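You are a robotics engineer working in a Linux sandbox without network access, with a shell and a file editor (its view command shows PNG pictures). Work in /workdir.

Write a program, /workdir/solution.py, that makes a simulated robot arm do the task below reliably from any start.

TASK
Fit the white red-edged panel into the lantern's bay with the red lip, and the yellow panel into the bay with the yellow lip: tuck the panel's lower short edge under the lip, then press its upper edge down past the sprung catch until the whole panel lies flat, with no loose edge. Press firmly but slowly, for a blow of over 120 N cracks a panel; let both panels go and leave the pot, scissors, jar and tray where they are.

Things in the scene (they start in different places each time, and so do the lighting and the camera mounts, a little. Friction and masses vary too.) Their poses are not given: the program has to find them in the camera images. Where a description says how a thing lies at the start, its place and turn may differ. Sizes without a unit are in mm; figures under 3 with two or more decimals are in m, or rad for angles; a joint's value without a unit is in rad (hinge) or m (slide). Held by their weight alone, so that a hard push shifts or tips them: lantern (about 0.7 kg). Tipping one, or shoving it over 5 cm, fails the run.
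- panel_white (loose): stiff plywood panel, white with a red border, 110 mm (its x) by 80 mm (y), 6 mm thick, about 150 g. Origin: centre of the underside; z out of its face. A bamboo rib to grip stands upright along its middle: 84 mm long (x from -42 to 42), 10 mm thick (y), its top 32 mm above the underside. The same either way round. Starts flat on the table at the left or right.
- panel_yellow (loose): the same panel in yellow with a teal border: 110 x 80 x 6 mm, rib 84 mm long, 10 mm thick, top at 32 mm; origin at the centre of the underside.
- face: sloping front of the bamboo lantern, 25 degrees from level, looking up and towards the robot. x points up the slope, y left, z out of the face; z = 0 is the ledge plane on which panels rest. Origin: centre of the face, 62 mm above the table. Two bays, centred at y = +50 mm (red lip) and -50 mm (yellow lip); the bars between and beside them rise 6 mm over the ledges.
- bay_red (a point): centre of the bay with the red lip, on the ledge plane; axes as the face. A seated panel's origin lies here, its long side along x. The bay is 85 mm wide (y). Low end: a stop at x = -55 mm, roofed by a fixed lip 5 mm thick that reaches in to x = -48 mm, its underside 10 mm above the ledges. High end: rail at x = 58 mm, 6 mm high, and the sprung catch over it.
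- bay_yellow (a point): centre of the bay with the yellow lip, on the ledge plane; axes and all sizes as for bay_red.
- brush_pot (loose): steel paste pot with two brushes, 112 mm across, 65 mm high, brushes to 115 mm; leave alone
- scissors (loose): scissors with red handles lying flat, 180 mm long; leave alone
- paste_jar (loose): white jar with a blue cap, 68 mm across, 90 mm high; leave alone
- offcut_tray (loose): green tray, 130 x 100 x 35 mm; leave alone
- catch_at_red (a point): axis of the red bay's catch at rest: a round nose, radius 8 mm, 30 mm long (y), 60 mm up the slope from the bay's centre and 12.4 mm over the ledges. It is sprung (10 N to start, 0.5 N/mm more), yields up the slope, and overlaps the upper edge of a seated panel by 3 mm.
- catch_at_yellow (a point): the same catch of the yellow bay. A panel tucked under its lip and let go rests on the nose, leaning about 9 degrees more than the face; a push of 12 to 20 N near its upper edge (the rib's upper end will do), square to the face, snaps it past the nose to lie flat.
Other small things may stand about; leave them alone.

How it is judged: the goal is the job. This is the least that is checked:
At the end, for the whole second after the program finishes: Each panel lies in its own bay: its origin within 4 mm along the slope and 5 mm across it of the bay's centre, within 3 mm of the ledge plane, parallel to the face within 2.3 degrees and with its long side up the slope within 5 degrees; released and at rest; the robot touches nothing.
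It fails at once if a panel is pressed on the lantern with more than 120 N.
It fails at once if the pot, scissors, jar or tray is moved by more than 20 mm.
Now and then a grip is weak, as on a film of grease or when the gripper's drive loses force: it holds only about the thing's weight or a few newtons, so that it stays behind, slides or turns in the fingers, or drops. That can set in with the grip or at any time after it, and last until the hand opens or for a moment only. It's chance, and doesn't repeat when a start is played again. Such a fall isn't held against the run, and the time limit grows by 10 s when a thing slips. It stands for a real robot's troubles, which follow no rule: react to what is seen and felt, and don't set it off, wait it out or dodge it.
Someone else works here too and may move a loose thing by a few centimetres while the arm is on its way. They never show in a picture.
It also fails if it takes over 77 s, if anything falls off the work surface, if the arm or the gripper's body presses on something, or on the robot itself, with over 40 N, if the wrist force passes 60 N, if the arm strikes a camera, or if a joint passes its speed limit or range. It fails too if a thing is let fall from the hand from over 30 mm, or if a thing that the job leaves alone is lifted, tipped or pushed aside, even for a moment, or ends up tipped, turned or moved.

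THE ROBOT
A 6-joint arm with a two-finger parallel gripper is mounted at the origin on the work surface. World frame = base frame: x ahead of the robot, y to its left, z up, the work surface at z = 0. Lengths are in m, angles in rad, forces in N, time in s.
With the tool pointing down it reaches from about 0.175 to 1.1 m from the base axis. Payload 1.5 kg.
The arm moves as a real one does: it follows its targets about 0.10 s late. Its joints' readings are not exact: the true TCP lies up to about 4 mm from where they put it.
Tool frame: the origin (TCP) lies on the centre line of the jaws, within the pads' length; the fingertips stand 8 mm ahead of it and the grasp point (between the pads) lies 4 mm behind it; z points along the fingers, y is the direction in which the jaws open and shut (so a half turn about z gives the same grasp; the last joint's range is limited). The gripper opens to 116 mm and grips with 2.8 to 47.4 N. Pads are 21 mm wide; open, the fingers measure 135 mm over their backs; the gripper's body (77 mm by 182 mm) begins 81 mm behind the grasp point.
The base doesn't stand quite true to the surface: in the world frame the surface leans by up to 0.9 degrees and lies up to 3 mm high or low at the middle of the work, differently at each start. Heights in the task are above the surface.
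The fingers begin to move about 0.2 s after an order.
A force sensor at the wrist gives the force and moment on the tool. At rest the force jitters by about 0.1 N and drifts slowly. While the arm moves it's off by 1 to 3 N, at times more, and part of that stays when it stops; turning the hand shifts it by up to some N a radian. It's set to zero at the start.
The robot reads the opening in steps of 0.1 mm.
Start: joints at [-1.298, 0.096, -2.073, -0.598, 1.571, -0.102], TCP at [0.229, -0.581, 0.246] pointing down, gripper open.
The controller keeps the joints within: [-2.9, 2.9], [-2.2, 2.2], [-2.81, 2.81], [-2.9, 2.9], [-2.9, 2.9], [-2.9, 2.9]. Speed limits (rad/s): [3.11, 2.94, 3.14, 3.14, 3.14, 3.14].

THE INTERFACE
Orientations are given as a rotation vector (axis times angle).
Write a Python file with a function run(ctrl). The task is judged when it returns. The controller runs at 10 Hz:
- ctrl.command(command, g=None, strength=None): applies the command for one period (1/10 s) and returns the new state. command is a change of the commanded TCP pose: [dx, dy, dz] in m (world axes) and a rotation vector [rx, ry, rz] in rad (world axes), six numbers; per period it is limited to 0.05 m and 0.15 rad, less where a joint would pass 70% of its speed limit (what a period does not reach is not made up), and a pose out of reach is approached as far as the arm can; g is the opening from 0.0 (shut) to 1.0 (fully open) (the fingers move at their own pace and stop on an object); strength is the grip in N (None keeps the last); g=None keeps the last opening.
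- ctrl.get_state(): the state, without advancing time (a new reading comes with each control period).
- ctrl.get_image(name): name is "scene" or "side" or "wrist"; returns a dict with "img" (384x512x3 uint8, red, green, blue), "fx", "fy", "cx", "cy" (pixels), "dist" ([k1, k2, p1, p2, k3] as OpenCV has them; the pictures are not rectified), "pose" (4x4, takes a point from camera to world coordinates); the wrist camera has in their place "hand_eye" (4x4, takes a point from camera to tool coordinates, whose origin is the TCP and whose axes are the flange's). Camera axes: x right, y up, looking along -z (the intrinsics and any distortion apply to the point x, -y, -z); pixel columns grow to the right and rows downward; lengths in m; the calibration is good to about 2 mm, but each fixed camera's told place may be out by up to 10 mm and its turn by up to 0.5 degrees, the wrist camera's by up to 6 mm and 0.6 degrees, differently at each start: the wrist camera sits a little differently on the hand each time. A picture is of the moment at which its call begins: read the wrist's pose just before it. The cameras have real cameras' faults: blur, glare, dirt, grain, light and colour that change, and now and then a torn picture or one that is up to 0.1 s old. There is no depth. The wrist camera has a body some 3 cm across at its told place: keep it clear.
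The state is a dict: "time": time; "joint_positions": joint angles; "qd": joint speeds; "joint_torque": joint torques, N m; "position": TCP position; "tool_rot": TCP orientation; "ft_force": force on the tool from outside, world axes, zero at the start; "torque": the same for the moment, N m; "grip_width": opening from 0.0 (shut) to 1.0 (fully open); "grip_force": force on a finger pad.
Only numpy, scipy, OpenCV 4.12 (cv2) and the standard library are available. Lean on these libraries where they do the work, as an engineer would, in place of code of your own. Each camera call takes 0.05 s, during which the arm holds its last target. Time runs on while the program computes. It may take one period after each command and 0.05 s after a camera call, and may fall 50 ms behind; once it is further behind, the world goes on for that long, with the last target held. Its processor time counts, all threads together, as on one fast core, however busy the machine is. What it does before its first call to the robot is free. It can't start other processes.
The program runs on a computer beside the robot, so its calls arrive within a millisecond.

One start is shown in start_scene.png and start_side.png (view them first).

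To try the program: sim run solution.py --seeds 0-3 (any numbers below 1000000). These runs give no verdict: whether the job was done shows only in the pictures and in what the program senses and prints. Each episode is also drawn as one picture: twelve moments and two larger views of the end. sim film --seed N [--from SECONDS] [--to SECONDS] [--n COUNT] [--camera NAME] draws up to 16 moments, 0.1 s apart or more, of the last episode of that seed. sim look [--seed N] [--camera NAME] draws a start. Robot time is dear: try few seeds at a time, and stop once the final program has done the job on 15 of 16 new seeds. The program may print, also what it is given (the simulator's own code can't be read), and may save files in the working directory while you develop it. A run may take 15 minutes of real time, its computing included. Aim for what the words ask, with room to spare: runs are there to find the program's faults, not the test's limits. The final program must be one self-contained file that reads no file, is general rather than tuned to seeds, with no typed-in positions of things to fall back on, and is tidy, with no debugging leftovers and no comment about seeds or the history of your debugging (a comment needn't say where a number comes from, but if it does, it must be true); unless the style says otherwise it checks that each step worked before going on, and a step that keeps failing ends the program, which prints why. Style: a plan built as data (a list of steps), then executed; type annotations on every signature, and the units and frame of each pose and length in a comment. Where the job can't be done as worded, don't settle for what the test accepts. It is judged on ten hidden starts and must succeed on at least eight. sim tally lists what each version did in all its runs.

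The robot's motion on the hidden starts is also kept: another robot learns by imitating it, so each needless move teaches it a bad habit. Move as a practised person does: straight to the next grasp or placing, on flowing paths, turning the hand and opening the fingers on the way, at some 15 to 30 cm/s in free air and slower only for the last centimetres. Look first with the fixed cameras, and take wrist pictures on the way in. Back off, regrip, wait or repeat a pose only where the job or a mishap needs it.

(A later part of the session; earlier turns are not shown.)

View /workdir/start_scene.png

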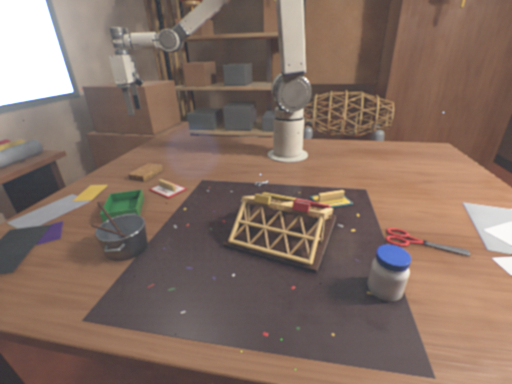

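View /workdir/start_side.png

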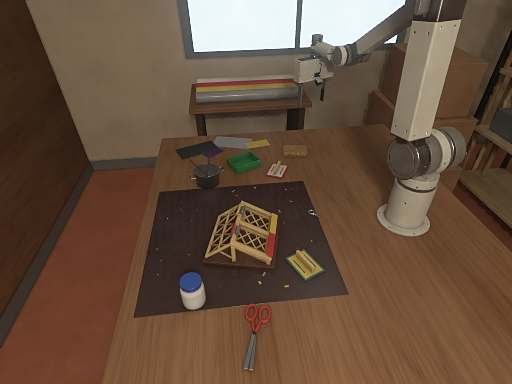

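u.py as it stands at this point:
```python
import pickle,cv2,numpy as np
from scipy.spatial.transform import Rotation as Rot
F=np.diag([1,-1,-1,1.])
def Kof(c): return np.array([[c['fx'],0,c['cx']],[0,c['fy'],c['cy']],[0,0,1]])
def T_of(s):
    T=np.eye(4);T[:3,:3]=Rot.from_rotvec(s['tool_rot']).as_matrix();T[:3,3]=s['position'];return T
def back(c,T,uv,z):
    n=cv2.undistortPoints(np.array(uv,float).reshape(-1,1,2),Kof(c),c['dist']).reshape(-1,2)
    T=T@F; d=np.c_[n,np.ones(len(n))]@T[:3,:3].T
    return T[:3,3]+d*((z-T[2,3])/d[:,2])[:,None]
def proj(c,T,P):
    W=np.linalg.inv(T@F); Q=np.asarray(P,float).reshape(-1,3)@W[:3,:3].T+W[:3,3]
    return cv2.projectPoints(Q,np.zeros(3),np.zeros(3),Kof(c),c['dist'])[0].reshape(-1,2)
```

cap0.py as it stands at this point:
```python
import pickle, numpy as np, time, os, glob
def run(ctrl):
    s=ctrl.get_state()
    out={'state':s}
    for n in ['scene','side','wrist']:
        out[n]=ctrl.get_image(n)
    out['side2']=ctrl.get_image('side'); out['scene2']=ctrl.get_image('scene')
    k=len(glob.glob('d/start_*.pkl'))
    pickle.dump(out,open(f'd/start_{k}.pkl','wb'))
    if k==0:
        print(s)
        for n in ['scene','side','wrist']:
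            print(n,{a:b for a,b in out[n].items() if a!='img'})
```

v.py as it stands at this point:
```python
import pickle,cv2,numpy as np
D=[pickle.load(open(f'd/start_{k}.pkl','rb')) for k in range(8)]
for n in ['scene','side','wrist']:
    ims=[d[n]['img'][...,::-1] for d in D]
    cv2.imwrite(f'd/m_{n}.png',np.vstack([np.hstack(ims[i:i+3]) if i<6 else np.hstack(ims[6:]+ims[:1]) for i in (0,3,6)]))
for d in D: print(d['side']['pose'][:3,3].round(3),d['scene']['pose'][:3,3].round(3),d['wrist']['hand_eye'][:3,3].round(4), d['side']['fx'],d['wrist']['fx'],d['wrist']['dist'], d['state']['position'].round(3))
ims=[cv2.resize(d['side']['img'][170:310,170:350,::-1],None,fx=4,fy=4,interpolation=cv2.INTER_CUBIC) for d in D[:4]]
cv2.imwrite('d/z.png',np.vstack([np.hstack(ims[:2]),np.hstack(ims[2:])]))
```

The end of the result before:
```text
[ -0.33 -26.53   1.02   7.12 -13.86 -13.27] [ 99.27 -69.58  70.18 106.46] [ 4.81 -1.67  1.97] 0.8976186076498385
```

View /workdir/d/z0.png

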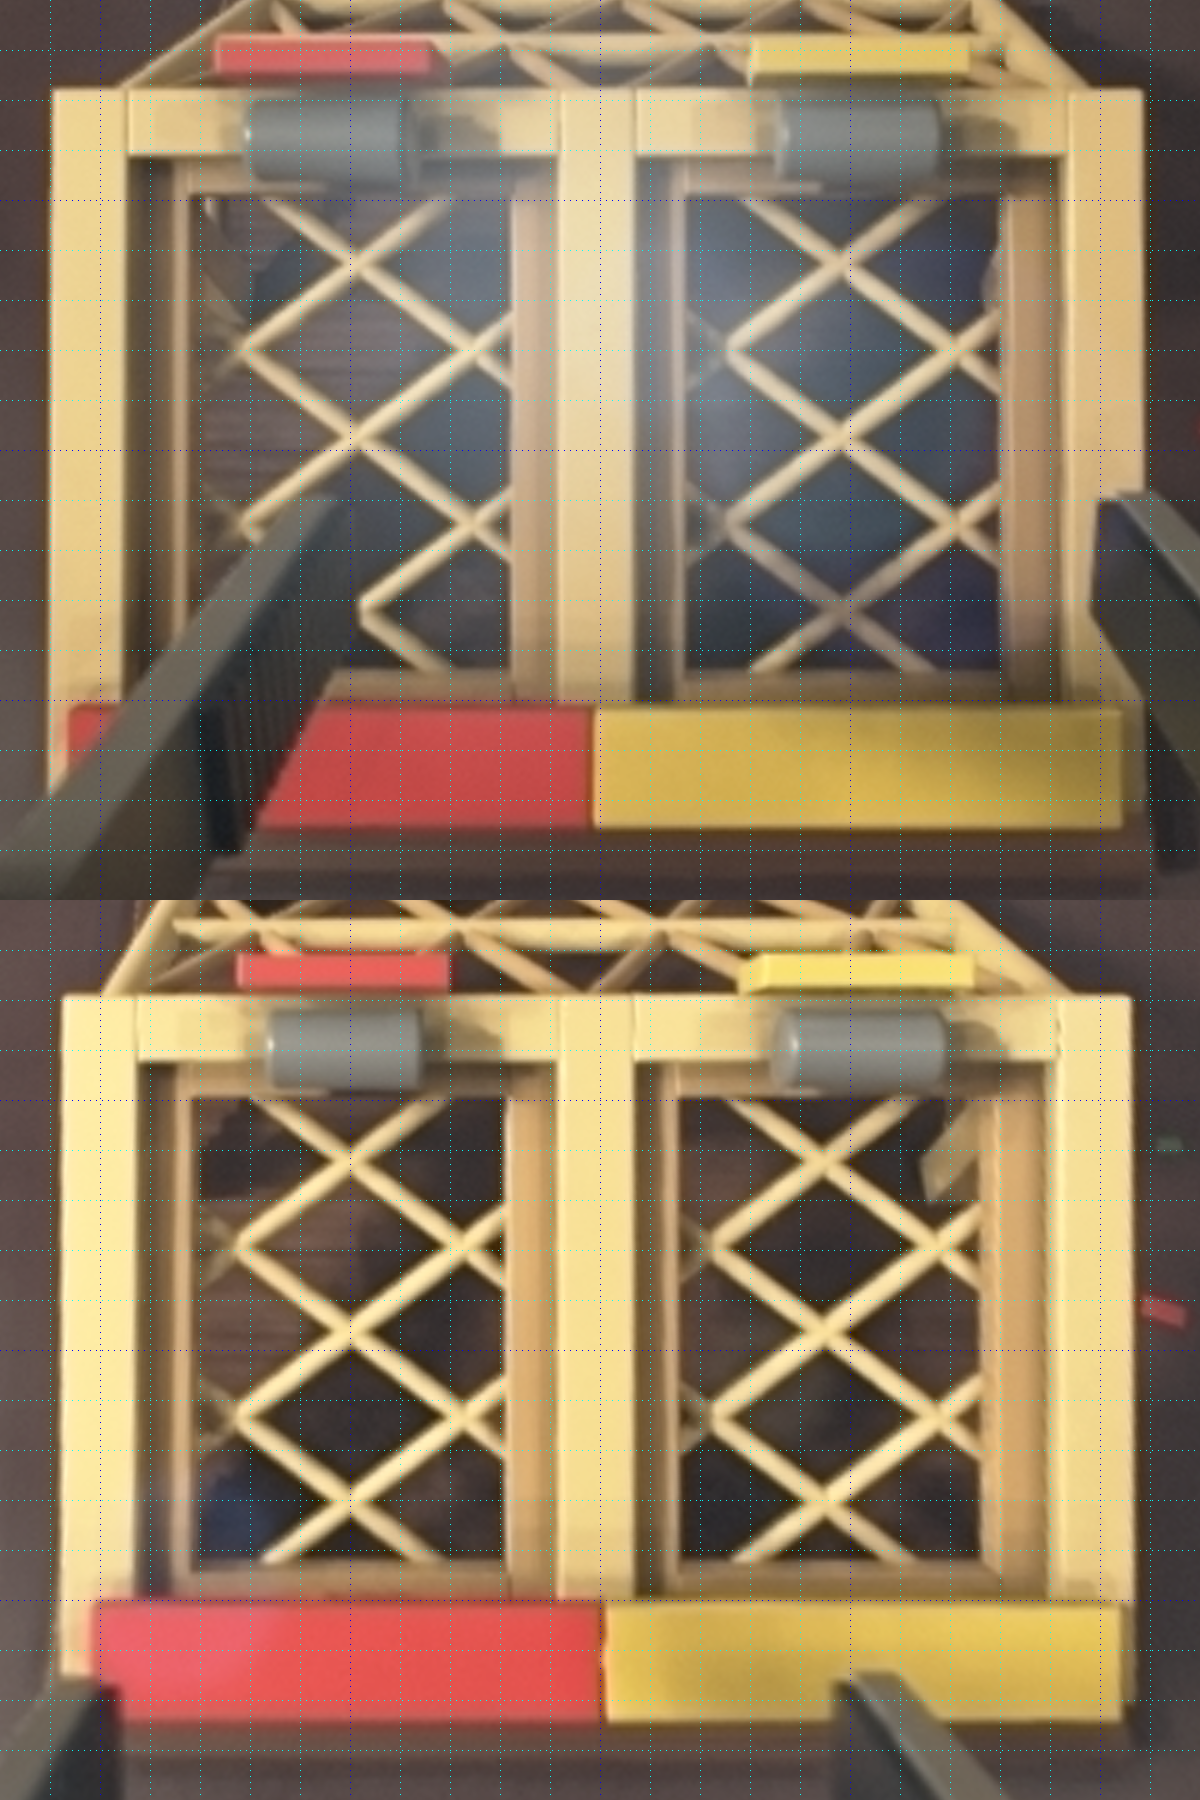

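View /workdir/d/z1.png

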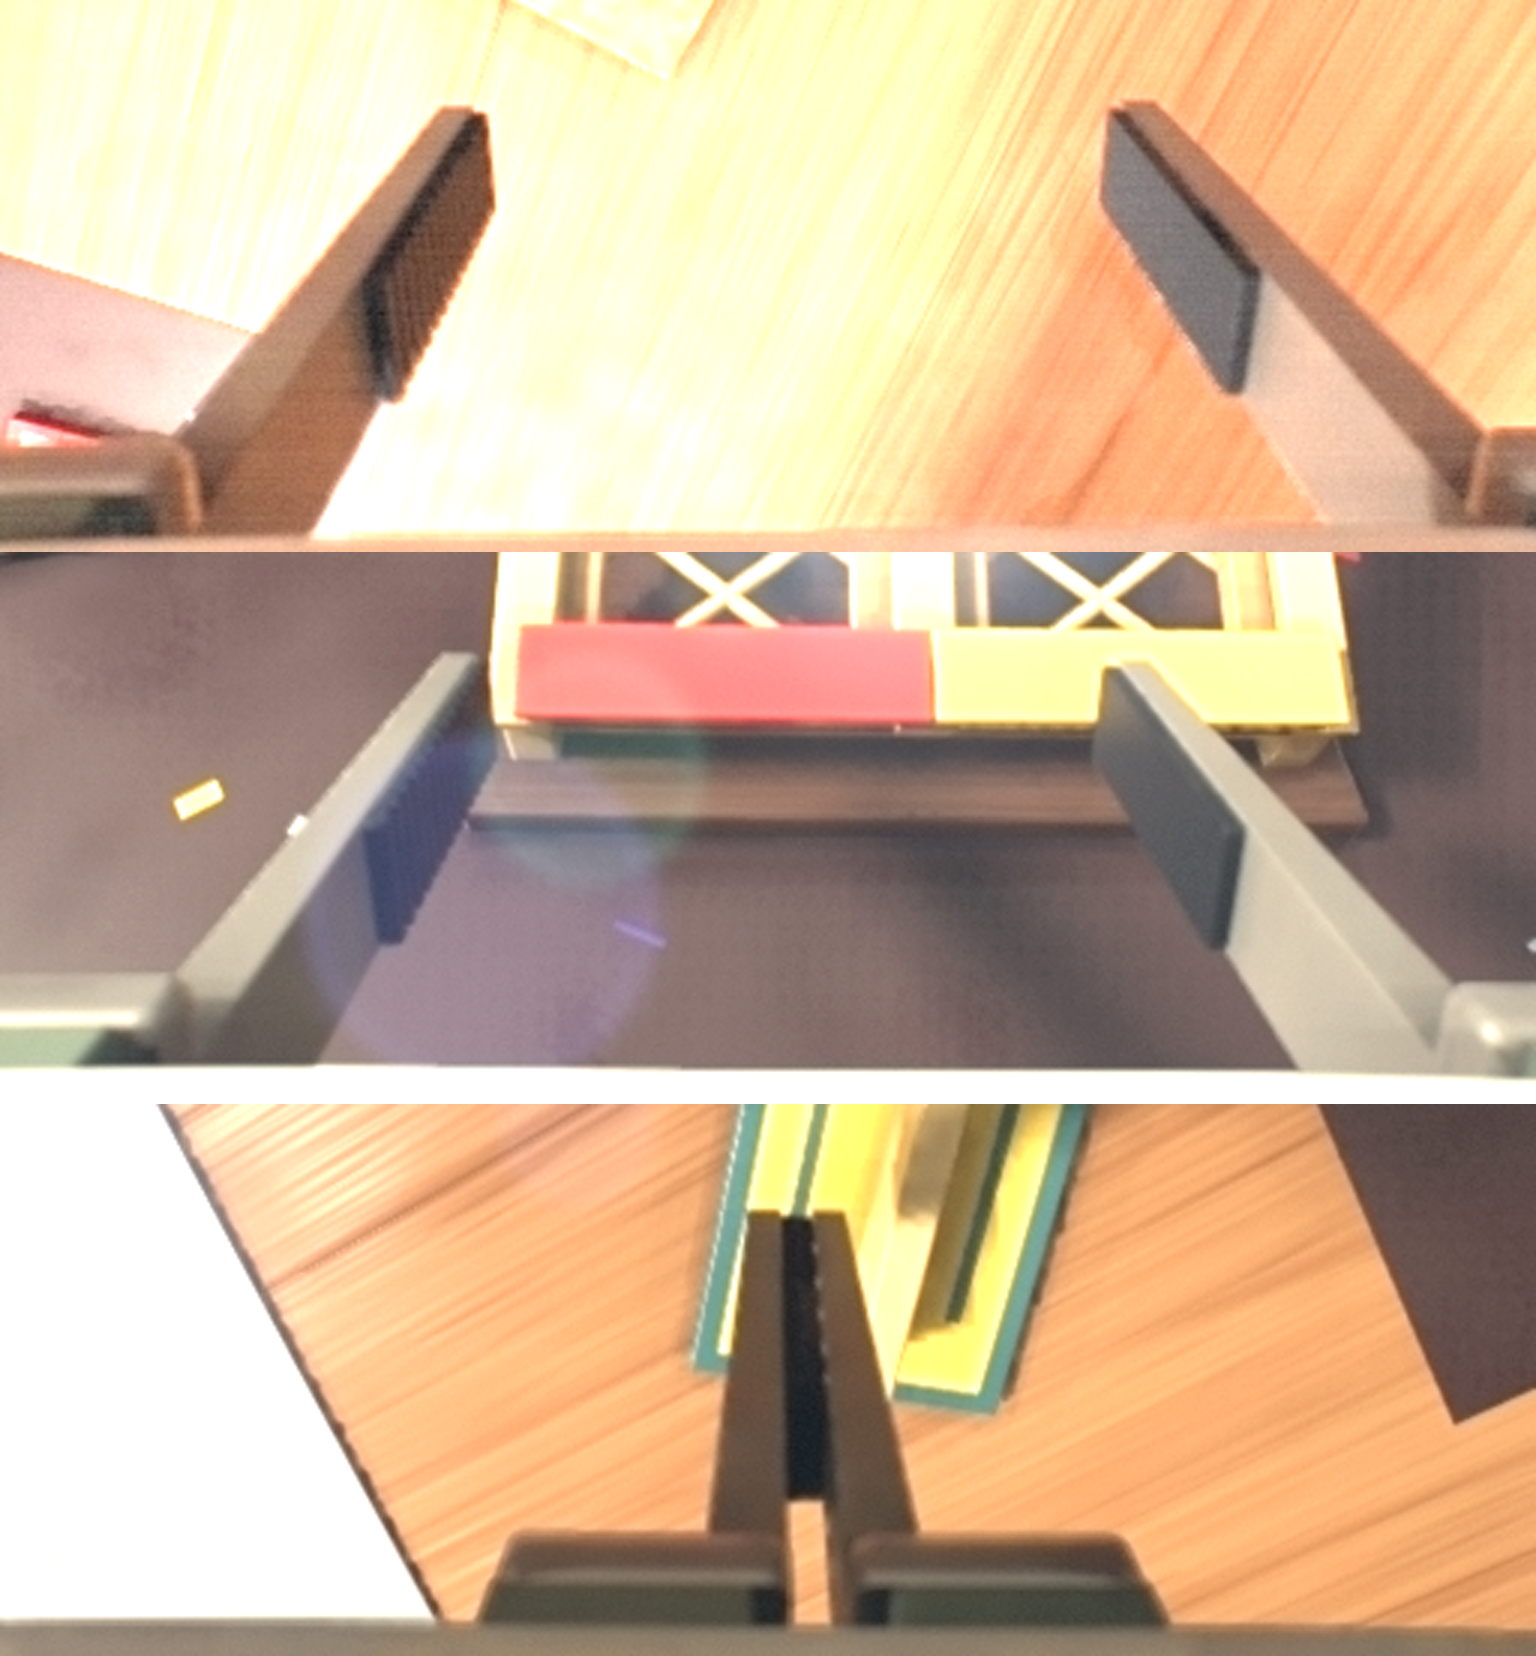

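```bash
cd /workdir; cat > vis.py <<'E'
from __future__ import annotations

from dataclasses import dataclass, field
from itertools import product
from typing import Any, Callable, Sequence

import cv2
import numpy as np
from scipy.interpolate import CubicHermiteSpline
from scipy.spatial.transform import Rotation

cv2.setNumThreads(1)

Array = np.ndarray
Triple = Sequence[float]
MM = 1e-3
DEG = np.pi / 180


def pose(xyz: Triple = (0, 0, 0), yaw: float = 0.0, rise: float = 0.0) -> Array:
    """Pose at xyz (m), turned by yaw about z, then with its x axis raised by rise (rad)."""
    out = np.eye(4)
    out[:3, :3] = Rotation.from_euler("ZY", [yaw, -rise]).as_matrix()
    out[:3, 3] = xyz
    return out


def from_twist(twist: Array) -> Array:
    """Pose from a shift (m) and a rotation vector (rad), six numbers."""
    out = pose(twist[:3])
    out[:3, :3] = Rotation.from_rotvec(twist[3:]).as_matrix()
    return out


def to_twist(frame: Array) -> Array:
    """Shift (m) and rotation vector (rad) of a pose, six numbers."""
    return np.r_[frame[:3, 3], Rotation.from_matrix(frame[:3, :3]).as_rotvec()]


def apply(frame: Array, points: Array) -> Array:
    """Points (m) of a frame, expressed in that frame's parent."""
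    return np.asarray(points) @ frame[:3, :3].T + frame[:3, 3]


def heading(frame: Array) -> float:
    """Direction (rad) of a pose's x axis about its parent's z axis."""
    return float(np.arctan2(frame[1, 0], frame[0, 0]))


inv = np.linalg.inv

# ---- models
WHITE, RED, YELLOW, TEAL = (225, 225, 215), (205, 55, 60), (225, 195, 60), (45, 115, 105)
BAMBOO, LEDGE, LATTICE = (235, 205, 130), (175, 135, 85), (105, 85, 70)
DARK, STEEL, GROUND = (70, 55, 55), (120, 120, 120), (140, 105, 80)


@dataclass(frozen=True)
class Box:
    """A block of one colour (RGB); its spans are in mm in the frame of its model."""
    x: tuple[float, float]
    y: tuple[float, float]
    z: tuple[float, float]
    colour: Triple = DARK

    def corners(self) -> Array:
        """The eight corners (m, model frame)."""
        return np.array(list(product(self.x, self.y, self.z))) * MM


@dataclass(frozen=True)
class Edges:
    """Points along a model's edges (model frame), one row each."""
    point: Array     # m
    along: Array     # unit vector along the edge
    outward: Array   # unit vector from the inner to the outer colour
    contrast: Array  # unit RGB vector, inner minus outer colour
    drop: Array      # m; how far the outline lies lower when the side wall shows, NaN if unusable then


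def edge(start: Triple, end: Triple, outward: Triple, contrast: Triple, drop: float = 0.0) -> Array:
    """Rows for Edges, every 4 mm from start to end (mm, model frame); drop in mm."""
    span = np.subtract(end, start)
    length = np.linalg.norm(span)
    points = np.linspace(start, end, max(2, round(length / 4))) * MM
    rest = np.r_[span / length, outward, np.divide(contrast, np.linalg.norm(contrast)), drop * MM]
    return np.c_[points, np.tile(rest, (len(points), 1))]


def join(rows: list[Array]) -> Edges:
    """Edges made of the rows of several edges."""
    table = np.vstack(rows)
    return Edges(table[:, :3], table[:, 3:6], table[:, 6:9], table[:, 9:12], table[:, 12])


@dataclass(frozen=True)
class Model:
    """What a thing looks like: boxes painted in order, its edges, and the boxes that hide those."""
    boxes: list[Box]
    edges: Edges
    screens: list[Box]
    level: float  # m, model frame: height of the plane in which it is searched for


SLAB = Box((-55, 55), (-40, 40), (0, 6))
RIB = Box((-42, 42), (-5, 5), (6, 32), BAMBOO)


def panel_model(fill: Triple, border: Triple, g=(49,34,20,24,30)) -> Model:
    """A panel in its own frame, with its field and border colours."""
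    paint = np.subtract(fill, border)
    rim = np.array([1, -2, 1]) * np.sign(np.dot(border, [1, -2, 1]))
    boxes = [Box((-61, 61), (-46, 46), (0, 0), GROUND), Box(SLAB.x, SLAB.y, SLAB.z, border),
             Box((-49, 49), (-34, 34), (6, 6), fill)]
    rows = []
    for s in (-1, 1):
        boxes.append(Box((-30, 30), (s * 20, s * 24), (6, 6), border))
        rows += [edge((-46, s * g[1], 6), (46, s * g[1], 6), (0, s, 0), paint),
                 edge((s * g[0], -31, 6), (s * g[0], 31, 6), (s, 0, 0), paint),
                 edge((-26, s * g[2], 6), (26, s * g[2], 6), (0, s, 0), paint),
                 edge((-26, s * g[3], 6), (26, s * g[3], 6), (0, -s, 0), paint),
                 edge((-52, s * 40, 6), (52, s * 40, 6), (0, s, 0), rim, np.nan),
                 edge((s * 55, -37, 6), (s * 55, 37, 6), (s, 0, 0), rim, np.nan)]
    return Model(boxes + [RIB], join(rows), [RIB], 6 * MM)


def lantern_model(g=(107.5,70,-70,100,32.5,50,-45,80,18)) -> Model:
    """The lantern's front, in the frame of its face."""
    light = np.subtract(BAMBOO, DARK)
    boxes = [Box((-80, 72), (-118, 118), (0, 0), DARK), Box((-70, 70), (-107.5, 107.5), (-6, 6), BAMBOO)]
    rows = []
    for s, colour in ((1, RED), (-1, YELLOW)):
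        mid = s * 50
        on_dark, on_bamboo = np.subtract(colour, DARK), np.subtract(colour, BAMBOO)
        boxes += [Box((-55, 58), (mid - 42.5, mid + 42.5), (3, 3), LEDGE),
                  Box((-45, 50), (mid - 32.5, mid + 32.5), (0, 0), LATTICE),
                  Box((74, 80), (mid - 20, mid + 20), (0, 18), colour),
                  Box((53, 67), (mid - 15, mid + 15), (6, 19), STEEL),
                  Box((-70, -48), (0, s * 100), (10, 15), colour)]
        rows += [edge((-44, s * g[0], 6), (67, s * g[0], 6), (0, s, 0), light, np.nan),
                 edge((g[1], s * 80, 6), (g[1], s * 105, 6), (1, 0, 0), light, np.nan),
                 edge((g[1], s * 2, 6), (g[1], s * 22, 6), (1, 0, 0), light, np.nan),
                 edge((g[2], s * 3, 15), (g[2], s * 97, 15), (-1, 0, 0), on_dark, np.nan),
                 edge((-48, s * 3, 15), (-48, s * 97, 15), (1, 0, 0),
                      on_bamboo if colour == RED else np.subtract(colour, LEDGE), 5),
                 edge((-42, s * 7.5, 6), (54, s * 7.5, 6), (0, s, 0), light, np.nan),
                 edge((-42, s * 92.5, 6), (54, s * 92.5, 6), (0, -s, 0), light, np.nan),
                 edge((58, s * 10, 6), (58, s * 26, 6), (-1, 0, 0), light, np.nan),
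                 edge((58, s * 74, 6), (58, s * 90, 6), (-1, 0, 0), light, np.nan)]
    rows += [edge((-67, 0, 15), (-51, 0, 15), (0, -1, 0), np.subtract(RED, YELLOW)),
             edge((-66, g[3], 15), (-52, g[3], 15), (0, 1, 0), np.subtract(RED, BAMBOO), np.nan)]
    return Model(boxes, join(rows), [], 6 * MM)


@dataclass
class View:
    """One picture with its calibration."""
    image: Array       # float32 RGB
    matrix: Array      # intrinsics, pixels
    distortion: Array
    camera: Array      # OpenCV camera frame in the world, m
    hidden: Array      # uint8; set where the hand or its load is in the way

    def project(self, points: Array) -> Array:
        """Pixels of world points (m)."""
        local = apply(inv(self.camera), points)
        local[:, 2] = np.maximum(local[:, 2], 0.02)
        return cv2.projectPoints(local, np.zeros(3), np.zeros(3), self.matrix, self.distortion)[0][:, 0]

    def cover(self, mask: Array, frame: Array, boxes: list[Box]) -> None:
        """Marks in mask the outlines, with a margin, of boxes whose model is at frame (world)."""
        for box in boxes:
            hull = cv2.convexHull(self.project(apply(frame, box.corners())).round().astype(np.int32))
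            cv2.fillConvexPoly(mask, hull, 1)
            cv2.polylines(mask, [hull], True, 1, 5)


def make_view(shot: dict[str, Any], camera: Array) -> View:
    """View of a picture whose camera (x right, y up, looking along -z) is at camera (world)."""
    matrix = np.array([[shot["fx"], 0, shot["cx"]], [0, shot["fy"], shot["cy"]], [0, 0, 1]])
    return View(cv2.GaussianBlur(shot["img"].astype(np.float32), (0, 0), 0.6), matrix,
                np.asarray(shot["dist"], float), camera @ np.diag([1.0, -1, -1, 1]),
                np.zeros(shot["img"].shape[:2], np.uint8))


def sample(image: Array, pixels: Array, outside: float = 0.0) -> Array:
    """Values of an image at a grid of pixels (rows x columns x 2)."""
    return cv2.remap(image, pixels.astype(np.float32), None, cv2.INTER_LINEAR, borderValue=(outside,) * 3)


CHROMA = np.array([[1, -2, 1], [0.4, 0.4, -0.8], [0.2, 0.2, 0.2]], np.float32)


def search(view: View, model: Model, plane: Array, reach: tuple[float, float], turns: Sequence[Array],
           grain: float) -> tuple[float, Array]:
    """Best match (score up to 1, world pose) of a model slid over a plane.

    plane: world pose about whose origin to search, by +-reach (m) along its x and y;
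    turns: poses of the model in that frame to try; grain: m per pixel of the search.
    """
    level = plane @ pose((0, 0, model.level))
    eye = apply(inv(level), view.camera[:3, 3])
    zoom = 4

    def flatten(points: Array) -> Array:
        return eye[:2] + (points[:, :2] - eye[:2]) * eye[2] / (eye[2] - points[:, 2:])

    outlines = [[flatten(apply(turn, box.corners()) - (0, 0, model.level)) for box in model.boxes]
                for turn in turns]
    half = np.ceil(np.abs(outlines).max(axis=(0, 1, 2)) / grain).astype(int)
    slack = np.ceil(np.array(reach) / grain).astype(int)
    size = 2 * (half + slack) + 1
    knots = np.maximum(size // 6, 2)
    grid = np.stack(np.meshgrid(*[np.linspace(-1, 1, n) * r * grain for n, r in zip(knots, half + slack)]), -1)
    pixels = view.project(apply(level, np.c_[grid.reshape(-1, 2), np.zeros(knots.prod())]))
    pixels = sample(pixels.reshape(grid.shape).astype(np.float32),
                    np.stack(np.meshgrid(*[np.linspace(0, k - 1, n) for k, n in zip(knots, size)]), -1))
    seen = sample(view.hidden, pixels, 1) == 0
    if not seen.any():
        return 0.0, plane
    flat = sample(view.image, pixels)
    flat[~seen] = flat[seen].mean(axis=0)
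    flat = cv2.transform(flat, CHROMA)
    energy = (flat ** 2).sum(axis=2)
    floor = (0.08 * flat[..., 2].mean() / 0.6) ** 2
    planes = cv2.split(flat)
    best = (-1.0, plane)
    for turn, shapes in zip(turns, outlines):
        canvas = np.zeros((*(zoom * (2 * half[::-1] + 1)), 4), np.uint8)
        for box, shape in zip(model.boxes, shapes):
            hull = cv2.convexHull(((shape / grain + half + 0.5) * zoom).astype(np.int32))
            cv2.fillConvexPoly(canvas, hull, (*box.colour, 255))
        canvas = cv2.resize(canvas, None, fx=1 / zoom, fy=1 / zoom, interpolation=cv2.INTER_AREA)
        mask = (canvas[..., 3] == 255).astype(np.float32)
        template = cv2.transform(canvas[..., :3].astype(np.float32), CHROMA)
        template = (template - template[mask > 0].mean(axis=0)) * mask[..., None]
        mask /= mask.sum()
        spread = cv2.matchTemplate(energy, mask, cv2.TM_CCORR)
        spread -= sum(cv2.matchTemplate(p, mask, cv2.TM_CCORR) ** 2 for p in planes)
        score = cv2.matchTemplate(flat, template, cv2.TM_CCORR) * np.sqrt(mask.max()) / np.linalg.norm(template)
        _, top, _, at = cv2.minMaxLoc(score / np.sqrt(np.maximum(spread, 0) + floor))
        if top > best[0]:
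            best = (top, plane @ pose((*((at - slack) * grain), 0)) @ turn)
    return best


def find_edges(view: View, edges: Edges, frame: Array, hidden: Array, reach: int
               ) -> tuple[Array, Array, Array, int]:
    """Looks up to reach pixels across each visible edge point of a model at frame (world).

    Returns the points found (m, model frame), the unit normal and the pixel of each in the
    picture, and how many points were looked for.
    """
    eye = apply(inv(frame), view.camera[:3, 3])
    wall_shows = np.einsum("ij,ij->i", eye - edges.point, edges.outward) > 0
    drop = np.where(wall_shows, edges.drop, 0.0)
    points = edges.point - np.outer(np.nan_to_num(drop), (0, 0, 1))
    pixel, ahead, out = np.split(view.project(apply(frame, np.vstack(
        [points, points + edges.along * MM, points + edges.outward * MM]))), 3)
    tangent = (ahead - pixel) / (np.linalg.norm(ahead - pixel, axis=1, keepdims=True) + 1e-9)
    normal = tangent[:, ::-1] * (1, -1)
    normal *= np.sign(np.einsum("ij,ij->i", normal, out - pixel))[:, None]
    steps = np.arange(-reach - 1.5, reach + 1.6, 0.5)
    line = pixel[:, None] + steps[:, None] * normal[:, None]
    visible = ~np.isnan(drop) & ~sample(hidden, line[:, np.abs(steps) <= 2], 1).any(axis=1)
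    profile = sum(sample(view.image, line + side * tangent[:, None]) for side in (-1.5, 0, 1.5)) / 3
    profile = np.einsum("ijk,ik->ij", profile, edges.contrast)
    slope, steps = profile[:, :-4] - profile[:, 4:], steps[2:-2]
    left, mid, right = slope[:, :-2], slope[:, 1:-1], slope[:, 2:]
    peaks = mid * (mid > left) * (mid >= right) * (1 - 0.5 * (steps[1:-1] / reach) ** 2)
    at = np.arange(len(points)), peaks.argmax(axis=1)
    good = visible & (peaks[at] > 5)
    offset = steps[1:-1][at[1]] + 0.25 * (left[at] - right[at]) / np.minimum(left[at] - 2 * mid[at] + right[at], -1e-6)
    return points[good], normal[good], (pixel + offset[:, None] * normal)[good], int(visible.sum())


def fit(view: View, model: Model, guess: Array, sigma: Array, reaches: Sequence[int] = (7, 4, 2, 2)
        ) -> tuple[float, Array]:
    """Refines a model's world pose on the picture's edges; returns the share that agree, and the pose.

    sigma: how far the guess may be out along (m) and about (rad) the model's own axes.
    """
    twist, share = np.zeros(6), 0.0
    for reach in reaches:
        frame = guess @ from_twist(twist)
        hidden = view.hidden.copy()
        view.cover(hidden, frame, model.screens)
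        points, normal, pixel, count = find_edges(view, model.edges, frame, hidden, reach)
        if len(points) < 15:
            return 0.0, guess
        nudged = [apply(guess @ from_twist(twist + step), points) for step in np.vstack([np.zeros(6), 1e-5 * np.eye(6)])]
        miss = np.einsum("kij,ij->ki", view.project(np.vstack(nudged)).reshape(7, -1, 2) - pixel, normal)
        jacobian, left = (miss[1:] - miss[0]).T / 1e-5, miss[0]
        for scale in np.geomspace(reach / 2, max(0.5, reach / 6), 6):
            weight = 0.5 / (1 + (left / scale) ** 2) ** 2
            step = np.linalg.solve(jacobian.T * weight @ jacobian + np.diag(sigma ** -2),
                                   -jacobian.T @ (weight * miss[0]) - twist / sigma ** 2)
            left = miss[0] + jacobian @ step
        twist, share = twist + step, np.sum(np.abs(left) < 1) / count
    return float(share), guess @ from_twist(twist)
E
cat > t1.py <<'E'
from u import *
from vis import *
import time,glob,sys
np.set_printoptions(precision=3,suppress=True,linewidth=200)
PW,PY,L=panel_model(WHITE,RED),panel_model(YELLOW,TEAL),lantern_model()
ims=[]
for k in range(8):
    d=pickle.load(open(f'd/start_{k}.pkl','rb'))
    for n in ['side','scene']:
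        v=make_view(d[n],d[n]['pose']);t=time.process_time();o=f'{k} {n:5s}'
        for m in (PW,PY):
            for y in (-.3,.3):
                sc,T=search(v,m,pose((.48,y,0)),(.2,.22),[pose(yaw=a*DEG) for a in range(-90,90,15)],.004)
                o+=f' | {sc:.2f} {T[:2,3]} {heading(T)/DEG:4.0f}'
        if n=='side':
            sc,T=search(v,L,pose((.6,0,.062)),(.2,.25),[pose(yaw=a*DEG,rise=25*DEG) for a in range(-42,43,6)],.004)
            sh,T2=fit(v,L,T,np.array([.01,.01,.002,.005,.02,.05]),(3,2,2))
            o+=f' || {sc:.2f} {T[:2,3]} {heading(T)/DEG:4.0f} {sh:.2f} {T2[:3,3]} {heading(T2)/DEG:.1f}'
        print(o,round(time.process_time()-t,2))
E
python t1.py
```

```text
0 side  | 0.75 [ 0.452 -0.288]  -30 | 0.50 [0.472 0.424]  -45 | 0.45 [ 0.628 -0.3  ]    0 | 0.64 [0.464 0.408]  -45 || 0.80 [0.6   0.036]  -12 0.98 [0.6   0.034 0.062] -14.2 0.55
0 scene | 0.81 [ 0.452 -0.296]  -30 | 0.57 [0.468 0.416]  -45 | 0.45 [ 0.308 -0.164]  -90 | 0.57 [0.444 0.408]  -45 0.38
1 side  | 0.74 [ 0.468 -0.376]   60 | 0.43 [0.588 0.08 ]  -30 | 0.43 [ 0.6   -0.328]    0 | 0.67 [0.44  0.232]  -75 || 0.78 [0.612 0.012]    6 0.89 [0.612 0.012 0.062] 1.7 0.78
1 scene | 0.74 [ 0.484 -0.36 ]   60 | 0.64 [0.48  0.228]  -75 | 0.43 [ 0.312 -0.156]  -90 | 0.62 [0.452 0.228]  -75 0.51
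2 side  | 0.75 [ 0.416 -0.172]    0 | 0.38 [0.48 0.3 ]  -75 | 0.41 [ 0.564 -0.308]    0 | 0.64 [0.464 0.288]  -75 || 0.74 [ 0.576 -0.004]  -18 0.88 [ 0.576 -0.005  0.062] -16.7 0.76
2 scene | 0.66 [ 0.58  -0.448]  -45 | 0.54 [0.472 0.288]  -75 | 0.46 [ 0.488 -0.352]  -90 | 0.65 [0.44  0.292]  -75 0.49
3 side  | 0.70 [ 0.452 -0.228]   15 | 0.40 [0.468 0.404]  -45 | 0.43 [ 0.52  -0.324]    0 | 0.61 [0.44 0.38]   45 || 0.76 [0.612 0.044]   18 0.87 [0.61  0.046 0.062] 15.2 0.75
3 scene | 0.77 [ 0.468 -0.224]   15 | 0.64 [0.48  0.364]   45 | 0.50 [ 0.536 -0.336]  -90 | 0.73 [0.448 0.376]   45 0.51
4 side  | 0.62 [ 0.396 -0.296]  -15 | 0.60 [0.372 0.364]   60 | 0.54 [ 0.388 -0.324]  -15 | 0.32 [0.28 0.16]  -90 || 0.67 [0.592 0.148]   -6 0.97 [0.591 0.143 0.061] -7.6 0.73
4 scene | 0.66 [ 0.676 -0.472]  -45 | 0.79 [0.364 0.364]   60 | 0.70 [ 0.388 -0.34 ]  -15 | 0.44 [0.288 0.168]  -90 0.47
5 side  | 0.60 [ 0.596 -0.42 ]   15 | 0.45 [0.444 0.256]  -15 | 0.41 [ 0.376 -0.324]    0 | 0.68 [0.424 0.224]   60 || 0.79 [ 0.6   -0.072]  -12 0.95 [ 0.601 -0.073  0.063] -13.9 0.5
5 scene | 0.65 [ 0.592 -0.496]  -45 | 0.54 [0.436 0.224]   60 | 0.38 [ 0.368 -0.34 ]    0 | 0.61 [0.4   0.228]   60 0.38
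6 side  | 0.58 [ 0.66  -0.492]  -45 | 0.57 [0.468 0.428]  -90 | 0.51 [ 0.548 -0.408]  -60 | 0.33 [0.56  0.464]    0 || 0.74 [0.54  0.052]   -6 0.84 [0.541 0.05  0.062] -4.0 0.56
6 scene | 0.53 [ 0.68  -0.512]  -90 | 0.46 [0.548 0.336]   60 | 0.50 [ 0.544 -0.412]  -75 | 0.39 [0.284 0.148]  -90 0.36
7 side  | 0.75 [ 0.376 -0.328]   15 | 0.36 [0.492 0.264]  -15 | 0.41 [ 0.616 -0.316]    0 | 0.62 [0.484 0.24 ]   75 || 0.70 [0.648 0.108]   -6 0.92 [0.646 0.103 0.062] -9.7 0.54
7 scene | 0.70 [ 0.364 -0.328]   15 | 0.45 [0.496 0.248]   60 | 0.47 [ 0.284 -0.52 ]  -15 | 0.55 [0.468 0.248]   75 0.36
```

```bash
cd /workdir; cat > cap0.py <<'E'
import pickle
def run(ctrl):
    out={'state':ctrl.get_state()}
    for n in ['side','scene','wrist']: out[n]=ctrl.get_image(n)
    h='%06d'%(abs(out['side']['pose'][:3,3].sum())*1e9%1e6)
    pickle.dump(out,open(f'd/s_{h}.pkl','wb')); print('id',h)
E
sim run cap0.py --seeds 8-23 > d/log.txt; grep -E "^seed|id " d/log.txt | awk '/^seed/{s=$2;sub(":","",s)} /id /{print "mv d/s_"$NF".pkl d/start_"s".pkl"}' | sh; python - <<'E'
from u import *
D=[pickle.load(open(f'd/start_{k}.pkl','rb')) for k in range(8,24)]
X,Y=np.meshgrid(np.arange(.25,.75,.0025),np.arange(.55,-.55,-.0025))
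for n in ['side','scene']:
  o=[]
  for d in D:
    c=d[n];uv=proj(c,c['pose'],np.c_[X.ravel(),Y.ravel(),X.ravel()*0+.006]).reshape(*X.shape,2).astype(np.float32)
    im=cv2.remap(c['img'][...,::-1],uv[...,0],uv[...,1],cv2.INTER_LINEAR)
    for x in range(20,200,40): im[::8,x]=255
    for y in range(20,440,40): im[y,::8]=255
    o.append(im)
  cv2.imwrite(f'd/z_{n}.png',np.vstack([np.hstack(o[:8]),np.hstack(o[8:])]))
cv2.imwrite('d/z.png',np.vstack([cv2.imread('d/z_side.png'),cv2.imread('d/z_scene.png')]))
E
```

View /workdir/d/z.png

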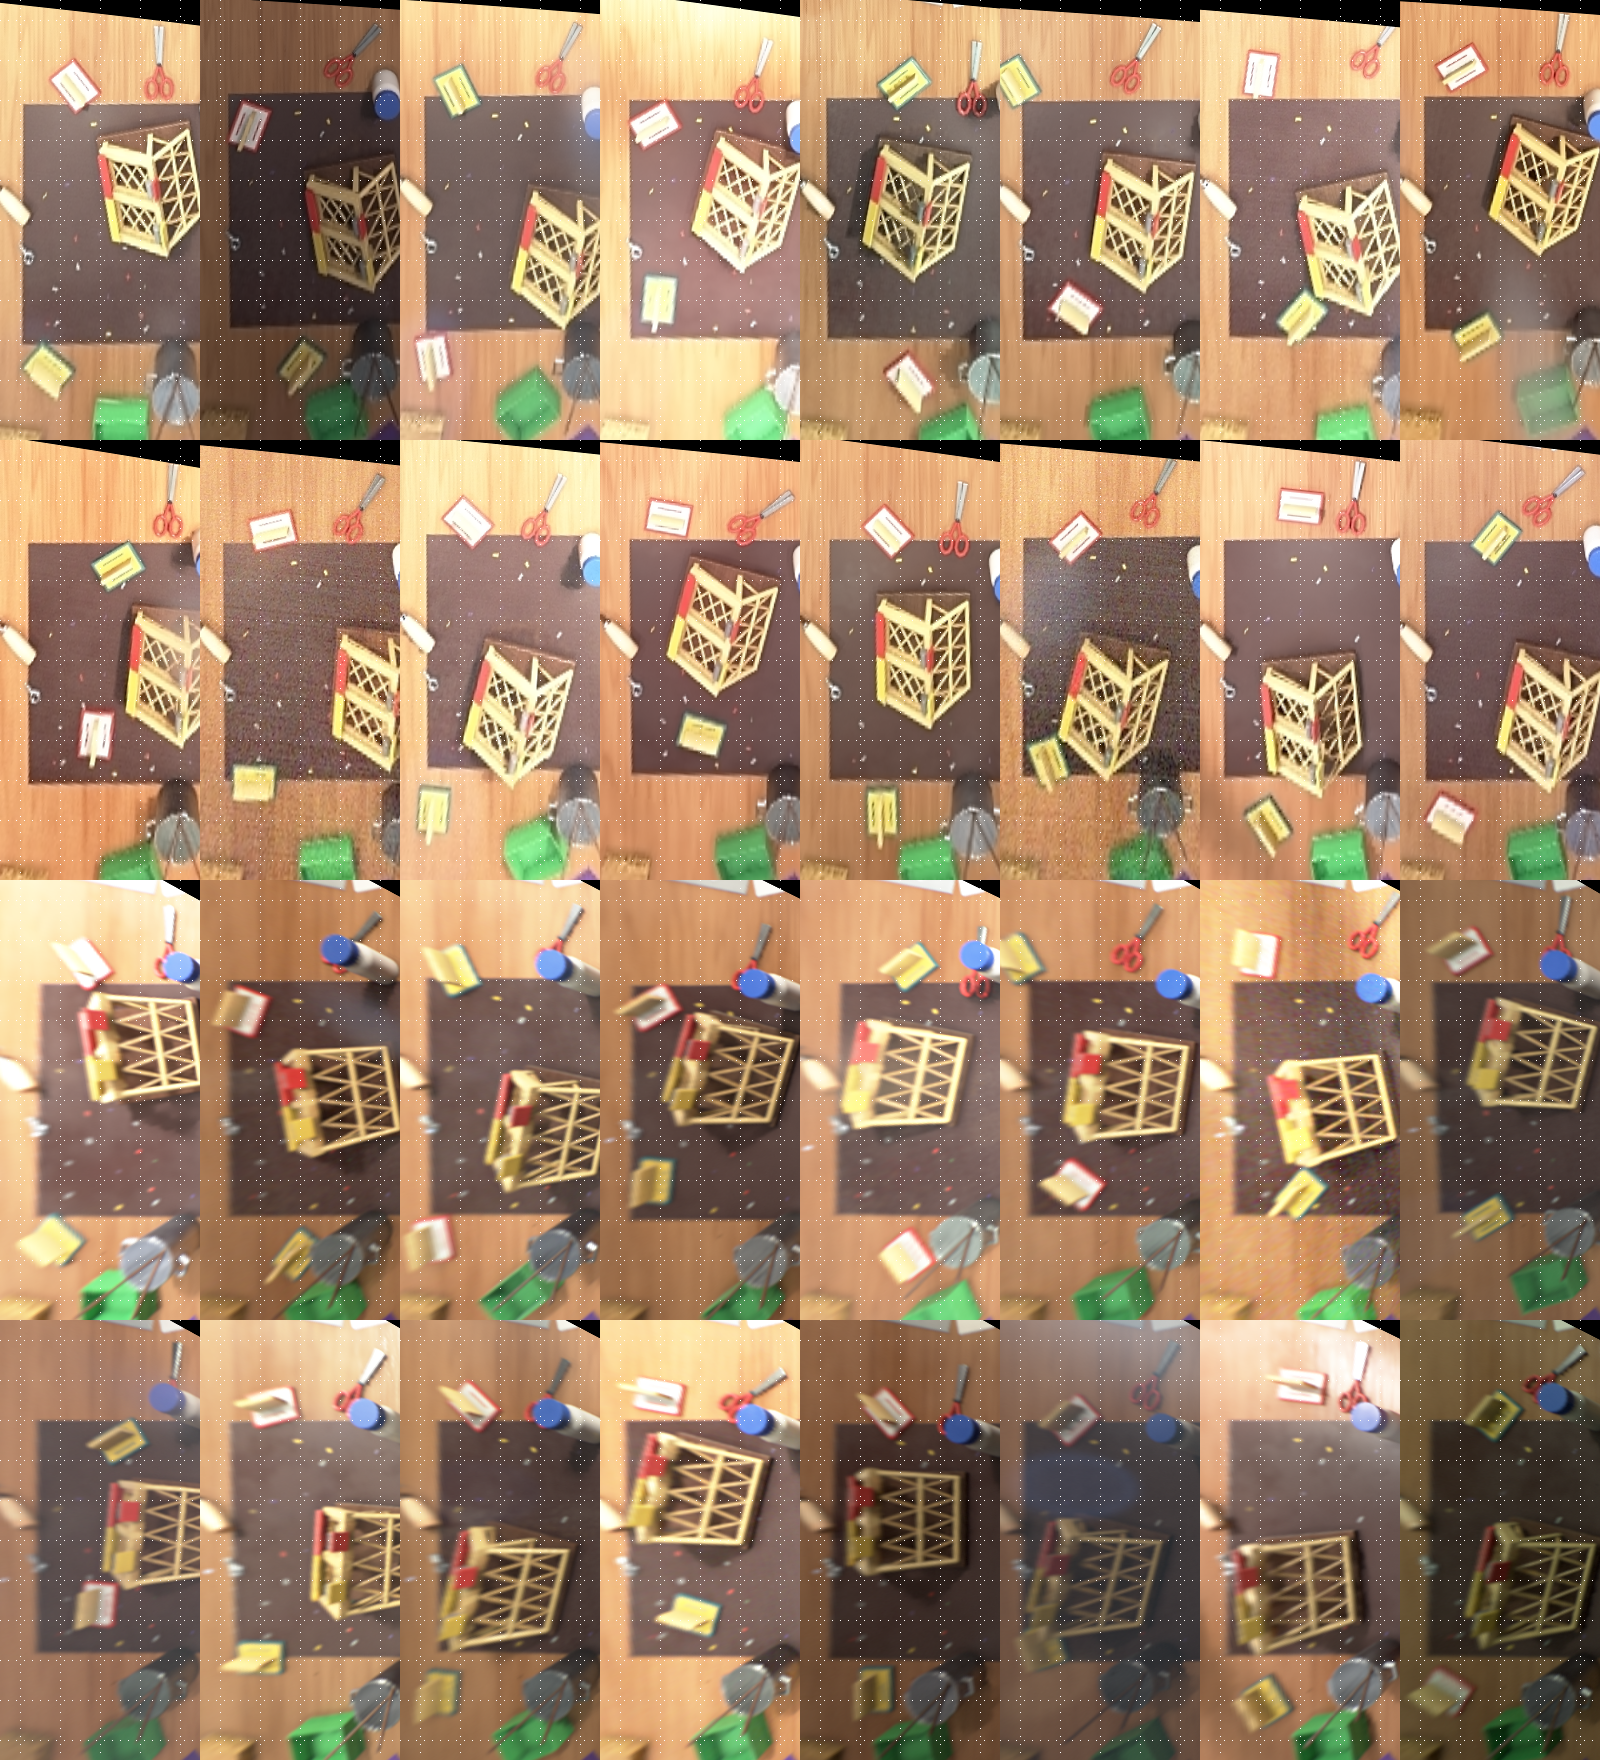

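```bash
cd /workdir; cat > truth.py <<'E'
import numpy as np
TR={0:((.452,-.29),(.455,.408)),1:((.47,-.37),(.445,.23)),2:((.416,-.172),(.455,.29)),3:((.46,-.226),(.444,.378)),4:((.368,.364),(.388,-.33)),5:((.55,-.28),(.42,.225)),6:((.468,.428),(.546,-.41)),7:((.37,-.328),(.476,.244))}
px=[((75,85),(48,366)),((50,125),(102,362)),((33,356),(57,90)),((55,124),(59,297)),((110,375),(104,82)),((76,305),(18,80)),((61,73),(102,312)),((61,67),(76,334)),
((96,293),(118,125)),((73,89),(55,341)),((68,80),(33,366)),((68,76),(102,292)),((88,90),(82,368)),((75,96),(48,318)),((101,66),(68,380)),((51,374),(97,97))]
for i,p in enumerate(px): TR[8+i]=tuple((.25+a*.0025,.55-b*.0025) for a,b in p)
E
cat > t2.py <<'E'
from u import *
import vis
from vis import *
from truth import TR
import time,sys
from multiprocessing import Pool
L=lantern_model()
PM=panel_model(WHITE,RED),panel_model(YELLOW,TEAL)
def maps(view,model,cy,cfg):
    C,ribmask,blur,ring=cfg
    grain=.004;plane=pose((.45,cy,0));reach=(.2,.21)
    level = plane @ pose((0, 0, model.level));eye = apply(inv(level), view.camera[:3, 3]);zoom=4
    fl=lambda p: eye[:2] + (p[:, :2] - eye[:2]) * eye[2] / (eye[2] - p[:, 2:])
    turns=[pose(yaw=a*DEG) for a in range(-90,90,15)]
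    boxes=[Box((-55-ring,55+ring),(-40-ring,40+ring),(0,0),GROUND)]+model.boxes[1:]
    outl=[[fl(apply(t,b.corners())-(0,0,model.level)) for b in boxes] for t in turns]
    half=np.ceil(np.abs(outl).max(axis=(0,1,2))/grain).astype(int);slack=np.ceil(np.array(reach)/grain).astype(int)
    g=np.stack(np.meshgrid(*[np.arange(-r,r+1)*grain for r in half+slack]),-1)
    pix=view.project(apply(level,np.c_[g.reshape(-1,2),np.zeros(g.size//2)])).reshape(g.shape)
    flat=sample(view.image,pix);seen=sample(view.hidden,pix,1)==0
    flat[~seen]=flat[seen].mean(0);lum=flat.mean();flat=cv2.transform(flat,C)
    out=[]
    for shapes in outl:
        canvas = np.zeros((*(zoom * (2 * half[::-1] + 1)), 4), np.uint8)
        for box, shape in zip(boxes, shapes):
            hull = cv2.convexHull(((shape / grain + half + 0.5) * zoom).astype(np.int32))
            cv2.fillConvexPoly(canvas, hull, (*box.colour, 254 if box is RIB else 255))
        m=cv2.resize((canvas[...,3]>=(255 if ribmask else 254)).astype(np.float32),None,fx=.25,fy=.25,interpolation=cv2.INTER_AREA)
        canvas[canvas[...,3]==0]=(*GROUND,0)
        canvas = cv2.resize(canvas, None, fx=1 / zoom, fy=1 / zoom, interpolation=cv2.INTER_AREA)
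        t=cv2.transform(canvas[...,:3].astype(np.float32),C)
        if blur: t=cv2.GaussianBlur(t,(0,0),blur)
        mask=(m>.6).astype(np.float32);t=(t-t[mask>0].mean(0))*mask[...,None];n=mask.sum();mask/=n
        ch=[]
        for c in range(3):
            p=np.ascontiguousarray(flat[...,c]);tc=np.ascontiguousarray(t[...,c])
            var=np.maximum(cv2.matchTemplate(p*p,mask,cv2.TM_CCORR)-cv2.matchTemplate(p,mask,cv2.TM_CCORR)**2,0)
            ch.append((cv2.matchTemplate(p,tc,cv2.TM_CCORR)/n,var,np.full_like(var,(tc**2).sum()/n)))
        out.append(ch)
    xy=np.stack(np.meshgrid(*[np.arange(-r,r+1)*grain for r in slack]),-1)+(.45,cy)
    return np.array(out),xy,lum
C1=np.array([[1,-2,1],[1,1,-2],[.6,.6,.6]],np.float32)*.5
C2=np.array([[1,-1,0],[0,1,-1],[.3,.3,.3]],np.float32)
cfgs=[(C,r,b,ring) for C in (C1,C2) for r in (0,1) for b,ring in ((0,6),(.8,6),(.8,12))]
def job(k):
    d=pickle.load(open(f'd/start_{k}.pkl','rb'));V=[make_view(d[n],d[n]['pose']) for n in ('side','scene')]
    sc,T=search(V[0],L,pose((.6,0,.062)),(.2,.25),[pose(yaw=a*DEG,rise=25*DEG) for a in range(-30,31,6)],.005)
    for v in V: v.cover(v.hidden,T,[Box((-70,70),(-107,107),(-30,10))])
    R={}
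    for ci,cfg in enumerate(cfgs):
      for mi,m in enumerate(PM):
        res={}
        for cy in (-.29,.29):
          ss=[]
          for v in V:
            o,xy,lum=maps(v,m,cy,cfg);cov,var,tv=o[:,:,0],o[:,:,1],o[:,:,2];f=(.03*lum)**2
            pc=cov/np.sqrt((var+f)*tv)
            ss.append({'joint':cov.sum(1)/np.sqrt((var.sum(1)+3*f)*tv.sum(1)),'mean':pc.mean(1),'chroma':cov[:,:2].sum(1)/np.sqrt((var[:,:2].sum(1)+2*f)*tv[:,:2].sum(1)),'min':pc.min(1)})
          near=np.linalg.norm(xy-TR[k][mi],axis=2)
          for key in ss[0]:
            for nm,s in (('side',ss[0][key].max(0)),('both',np.max([.6*a+.4*cv2.dilate(b,np.ones((9,15))) for a,b in zip(ss[0][key],ss[1][key])],0))):
              a,b=res.get((key,nm),(-1,-1));res[key,nm]=max(a,s[near<.025].max(initial=-1)),max(b,s[near>.05].max())
        for key,v in res.items(): R[ci,key,mi]=v
    return R
if __name__=='__main__':
  RS=Pool(4).map(job,range(24));rows=[]
  for ci,key in {k[:2] for k in RS[0]}:
    m=np.array([[R[ci,key,mi] for mi in (0,1)] for R in RS]);d=(m[...,0]-m[...,1]).ravel()
    rows.append((np.sort(d)[:8].mean(),ci,cfgs[ci][1:],key,np.sort(d)[:5].round(2),np.argsort(d)[:5]/2,np.median(m,0).round(2).ravel()))
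  for r in sorted(rows,key=lambda r:-r[0])[:20]: print(*r)
E
time OMP_NUM_THREADS=1 OPENBLAS_NUM_THREADS=1 python t2.py
```

```text
0.24934101 4 (1, 0.8, 6) ('min', 'both') [0.12 0.24 0.25 0.26 0.27] [ 5.  12.5  0.5  9.  19. ] [0.67 0.29 0.75 0.38]
0.2412073 5 (1, 0.8, 12) ('mean', 'both') [0.05 0.23 0.26 0.27 0.27] [ 5.   0.5 19.  22.  12.5] [0.72 0.33 0.78 0.44]
0.23680031 4 (1, 0.8, 6) ('mean', 'both') [0.05 0.23 0.26 0.26 0.26] [ 5.   6.5  0.5 11.5 22. ] [0.77 0.35 0.79 0.46]
0.23537059 5 (1, 0.8, 12) ('mean', 'side') [0.08 0.22 0.24 0.26 0.26] [ 5.   0.5  4.5 11.5 14.5] [0.72 0.29 0.8  0.46]
0.2243145 3 (1, 0, 6) ('mean', 'both') [0.05 0.22 0.24 0.24 0.26] [ 5.   6.5 22.  11.5 19. ] [0.68 0.3  0.74 0.4 ]
0.21952216 3 (1, 0, 6) ('min', 'both') [0.11 0.22 0.23 0.24 0.24] [5.  0.5 9.  2.  6.5] [0.59 0.23 0.66 0.33]
0.209117 11 (1, 0.8, 12) ('joint', 'both') [0.02 0.21 0.23 0.24 0.24] [ 5.   6.   6.5 19.  22. ] [0.74 0.38 0.7  0.39]
0.20373444 5 (1, 0.8, 12) ('min', 'both') [0.08 0.15 0.15 0.21 0.25] [ 5.   9.   0.5 12.5 16. ] [0.61 0.24 0.72 0.37]
0.20323479 11 (1, 0.8, 12) ('chroma', 'both') [0.08 0.18 0.2  0.22 0.23] [ 5.  16.  22.  19.   0.5] [0.65 0.34 0.79 0.41]
0.20268139 11 (1, 0.8, 12) ('mean', 'side') [0.06 0.17 0.19 0.22 0.23] [ 5.  14.5  3.5 18.5  4.5] [0.69 0.3  0.72 0.44]
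0.20071429 11 (1, 0.8, 12) ('mean', 'both') [0.04 0.2  0.21 0.22 0.23] [ 5.   2.   6.5 14.5  8.5] [0.66 0.32 0.72 0.41]
0.19458434 11 (1, 0.8, 12) ('joint', 'side') [0.03 0.18 0.18 0.19 0.23] [ 5.  14.5 11.5  4.5  6. ] [0.75 0.38 0.69 0.39]
0.18804927 3 (1, 0, 6) ('mean', 'side') [0.06 0.12 0.19 0.2  0.23] [ 5.  11.5  4.5 14.5  7.5] [0.68 0.32 0.74 0.43]
0.18720654 4 (1, 0.8, 6) ('mean', 'side') [0.04 0.13 0.2  0.2  0.23] [ 5.  11.5 14.5  4.5  3.5] [0.78 0.38 0.81 0.49]
0.18621656 5 (1, 0.8, 12) ('chroma', 'both') [0.08 0.18 0.18 0.2  0.2 ] [ 5. 16. 22. 18.  2.] [0.59 0.32 0.81 0.48]
0.1800696 5 (1, 0.8, 12) ('joint', 'both') [0.01 0.18 0.18 0.2  0.21] [ 5.   6.   6.5  8.5 14.5] [0.76 0.4  0.71 0.43]
0.16786054 5 (1, 0.8, 12) ('min', 'side') [0.1  0.11 0.14 0.15 0.18] [9.  3.5 5.  0.5 4.5] [0.63 0.24 0.73 0.4 ]
0.15973502 11 (1, 0.8, 12) ('chroma', 'side') [0.   0.12 0.18 0.19 0.19] [ 5.  6. 12. 18. 11.] [0.63 0.37 0.78 0.43]
0.15553255 4 (1, 0.8, 6) ('min', 'side') [-0.01  0.09  0.15  0.18  0.19] [5.  3.5 9.  0.  7. ] [0.69 0.34 0.78 0.41]
0.1526331 3 (1, 0, 6) ('chroma', 'both') [0.08 0.1  0.13 0.16 0.18] [ 5.  16.   6.5  9.5 18.5] [0.59 0.32 0.71 0.46]

real	1m16.618s
user	4m34.453s
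sys	0m4.903s
```

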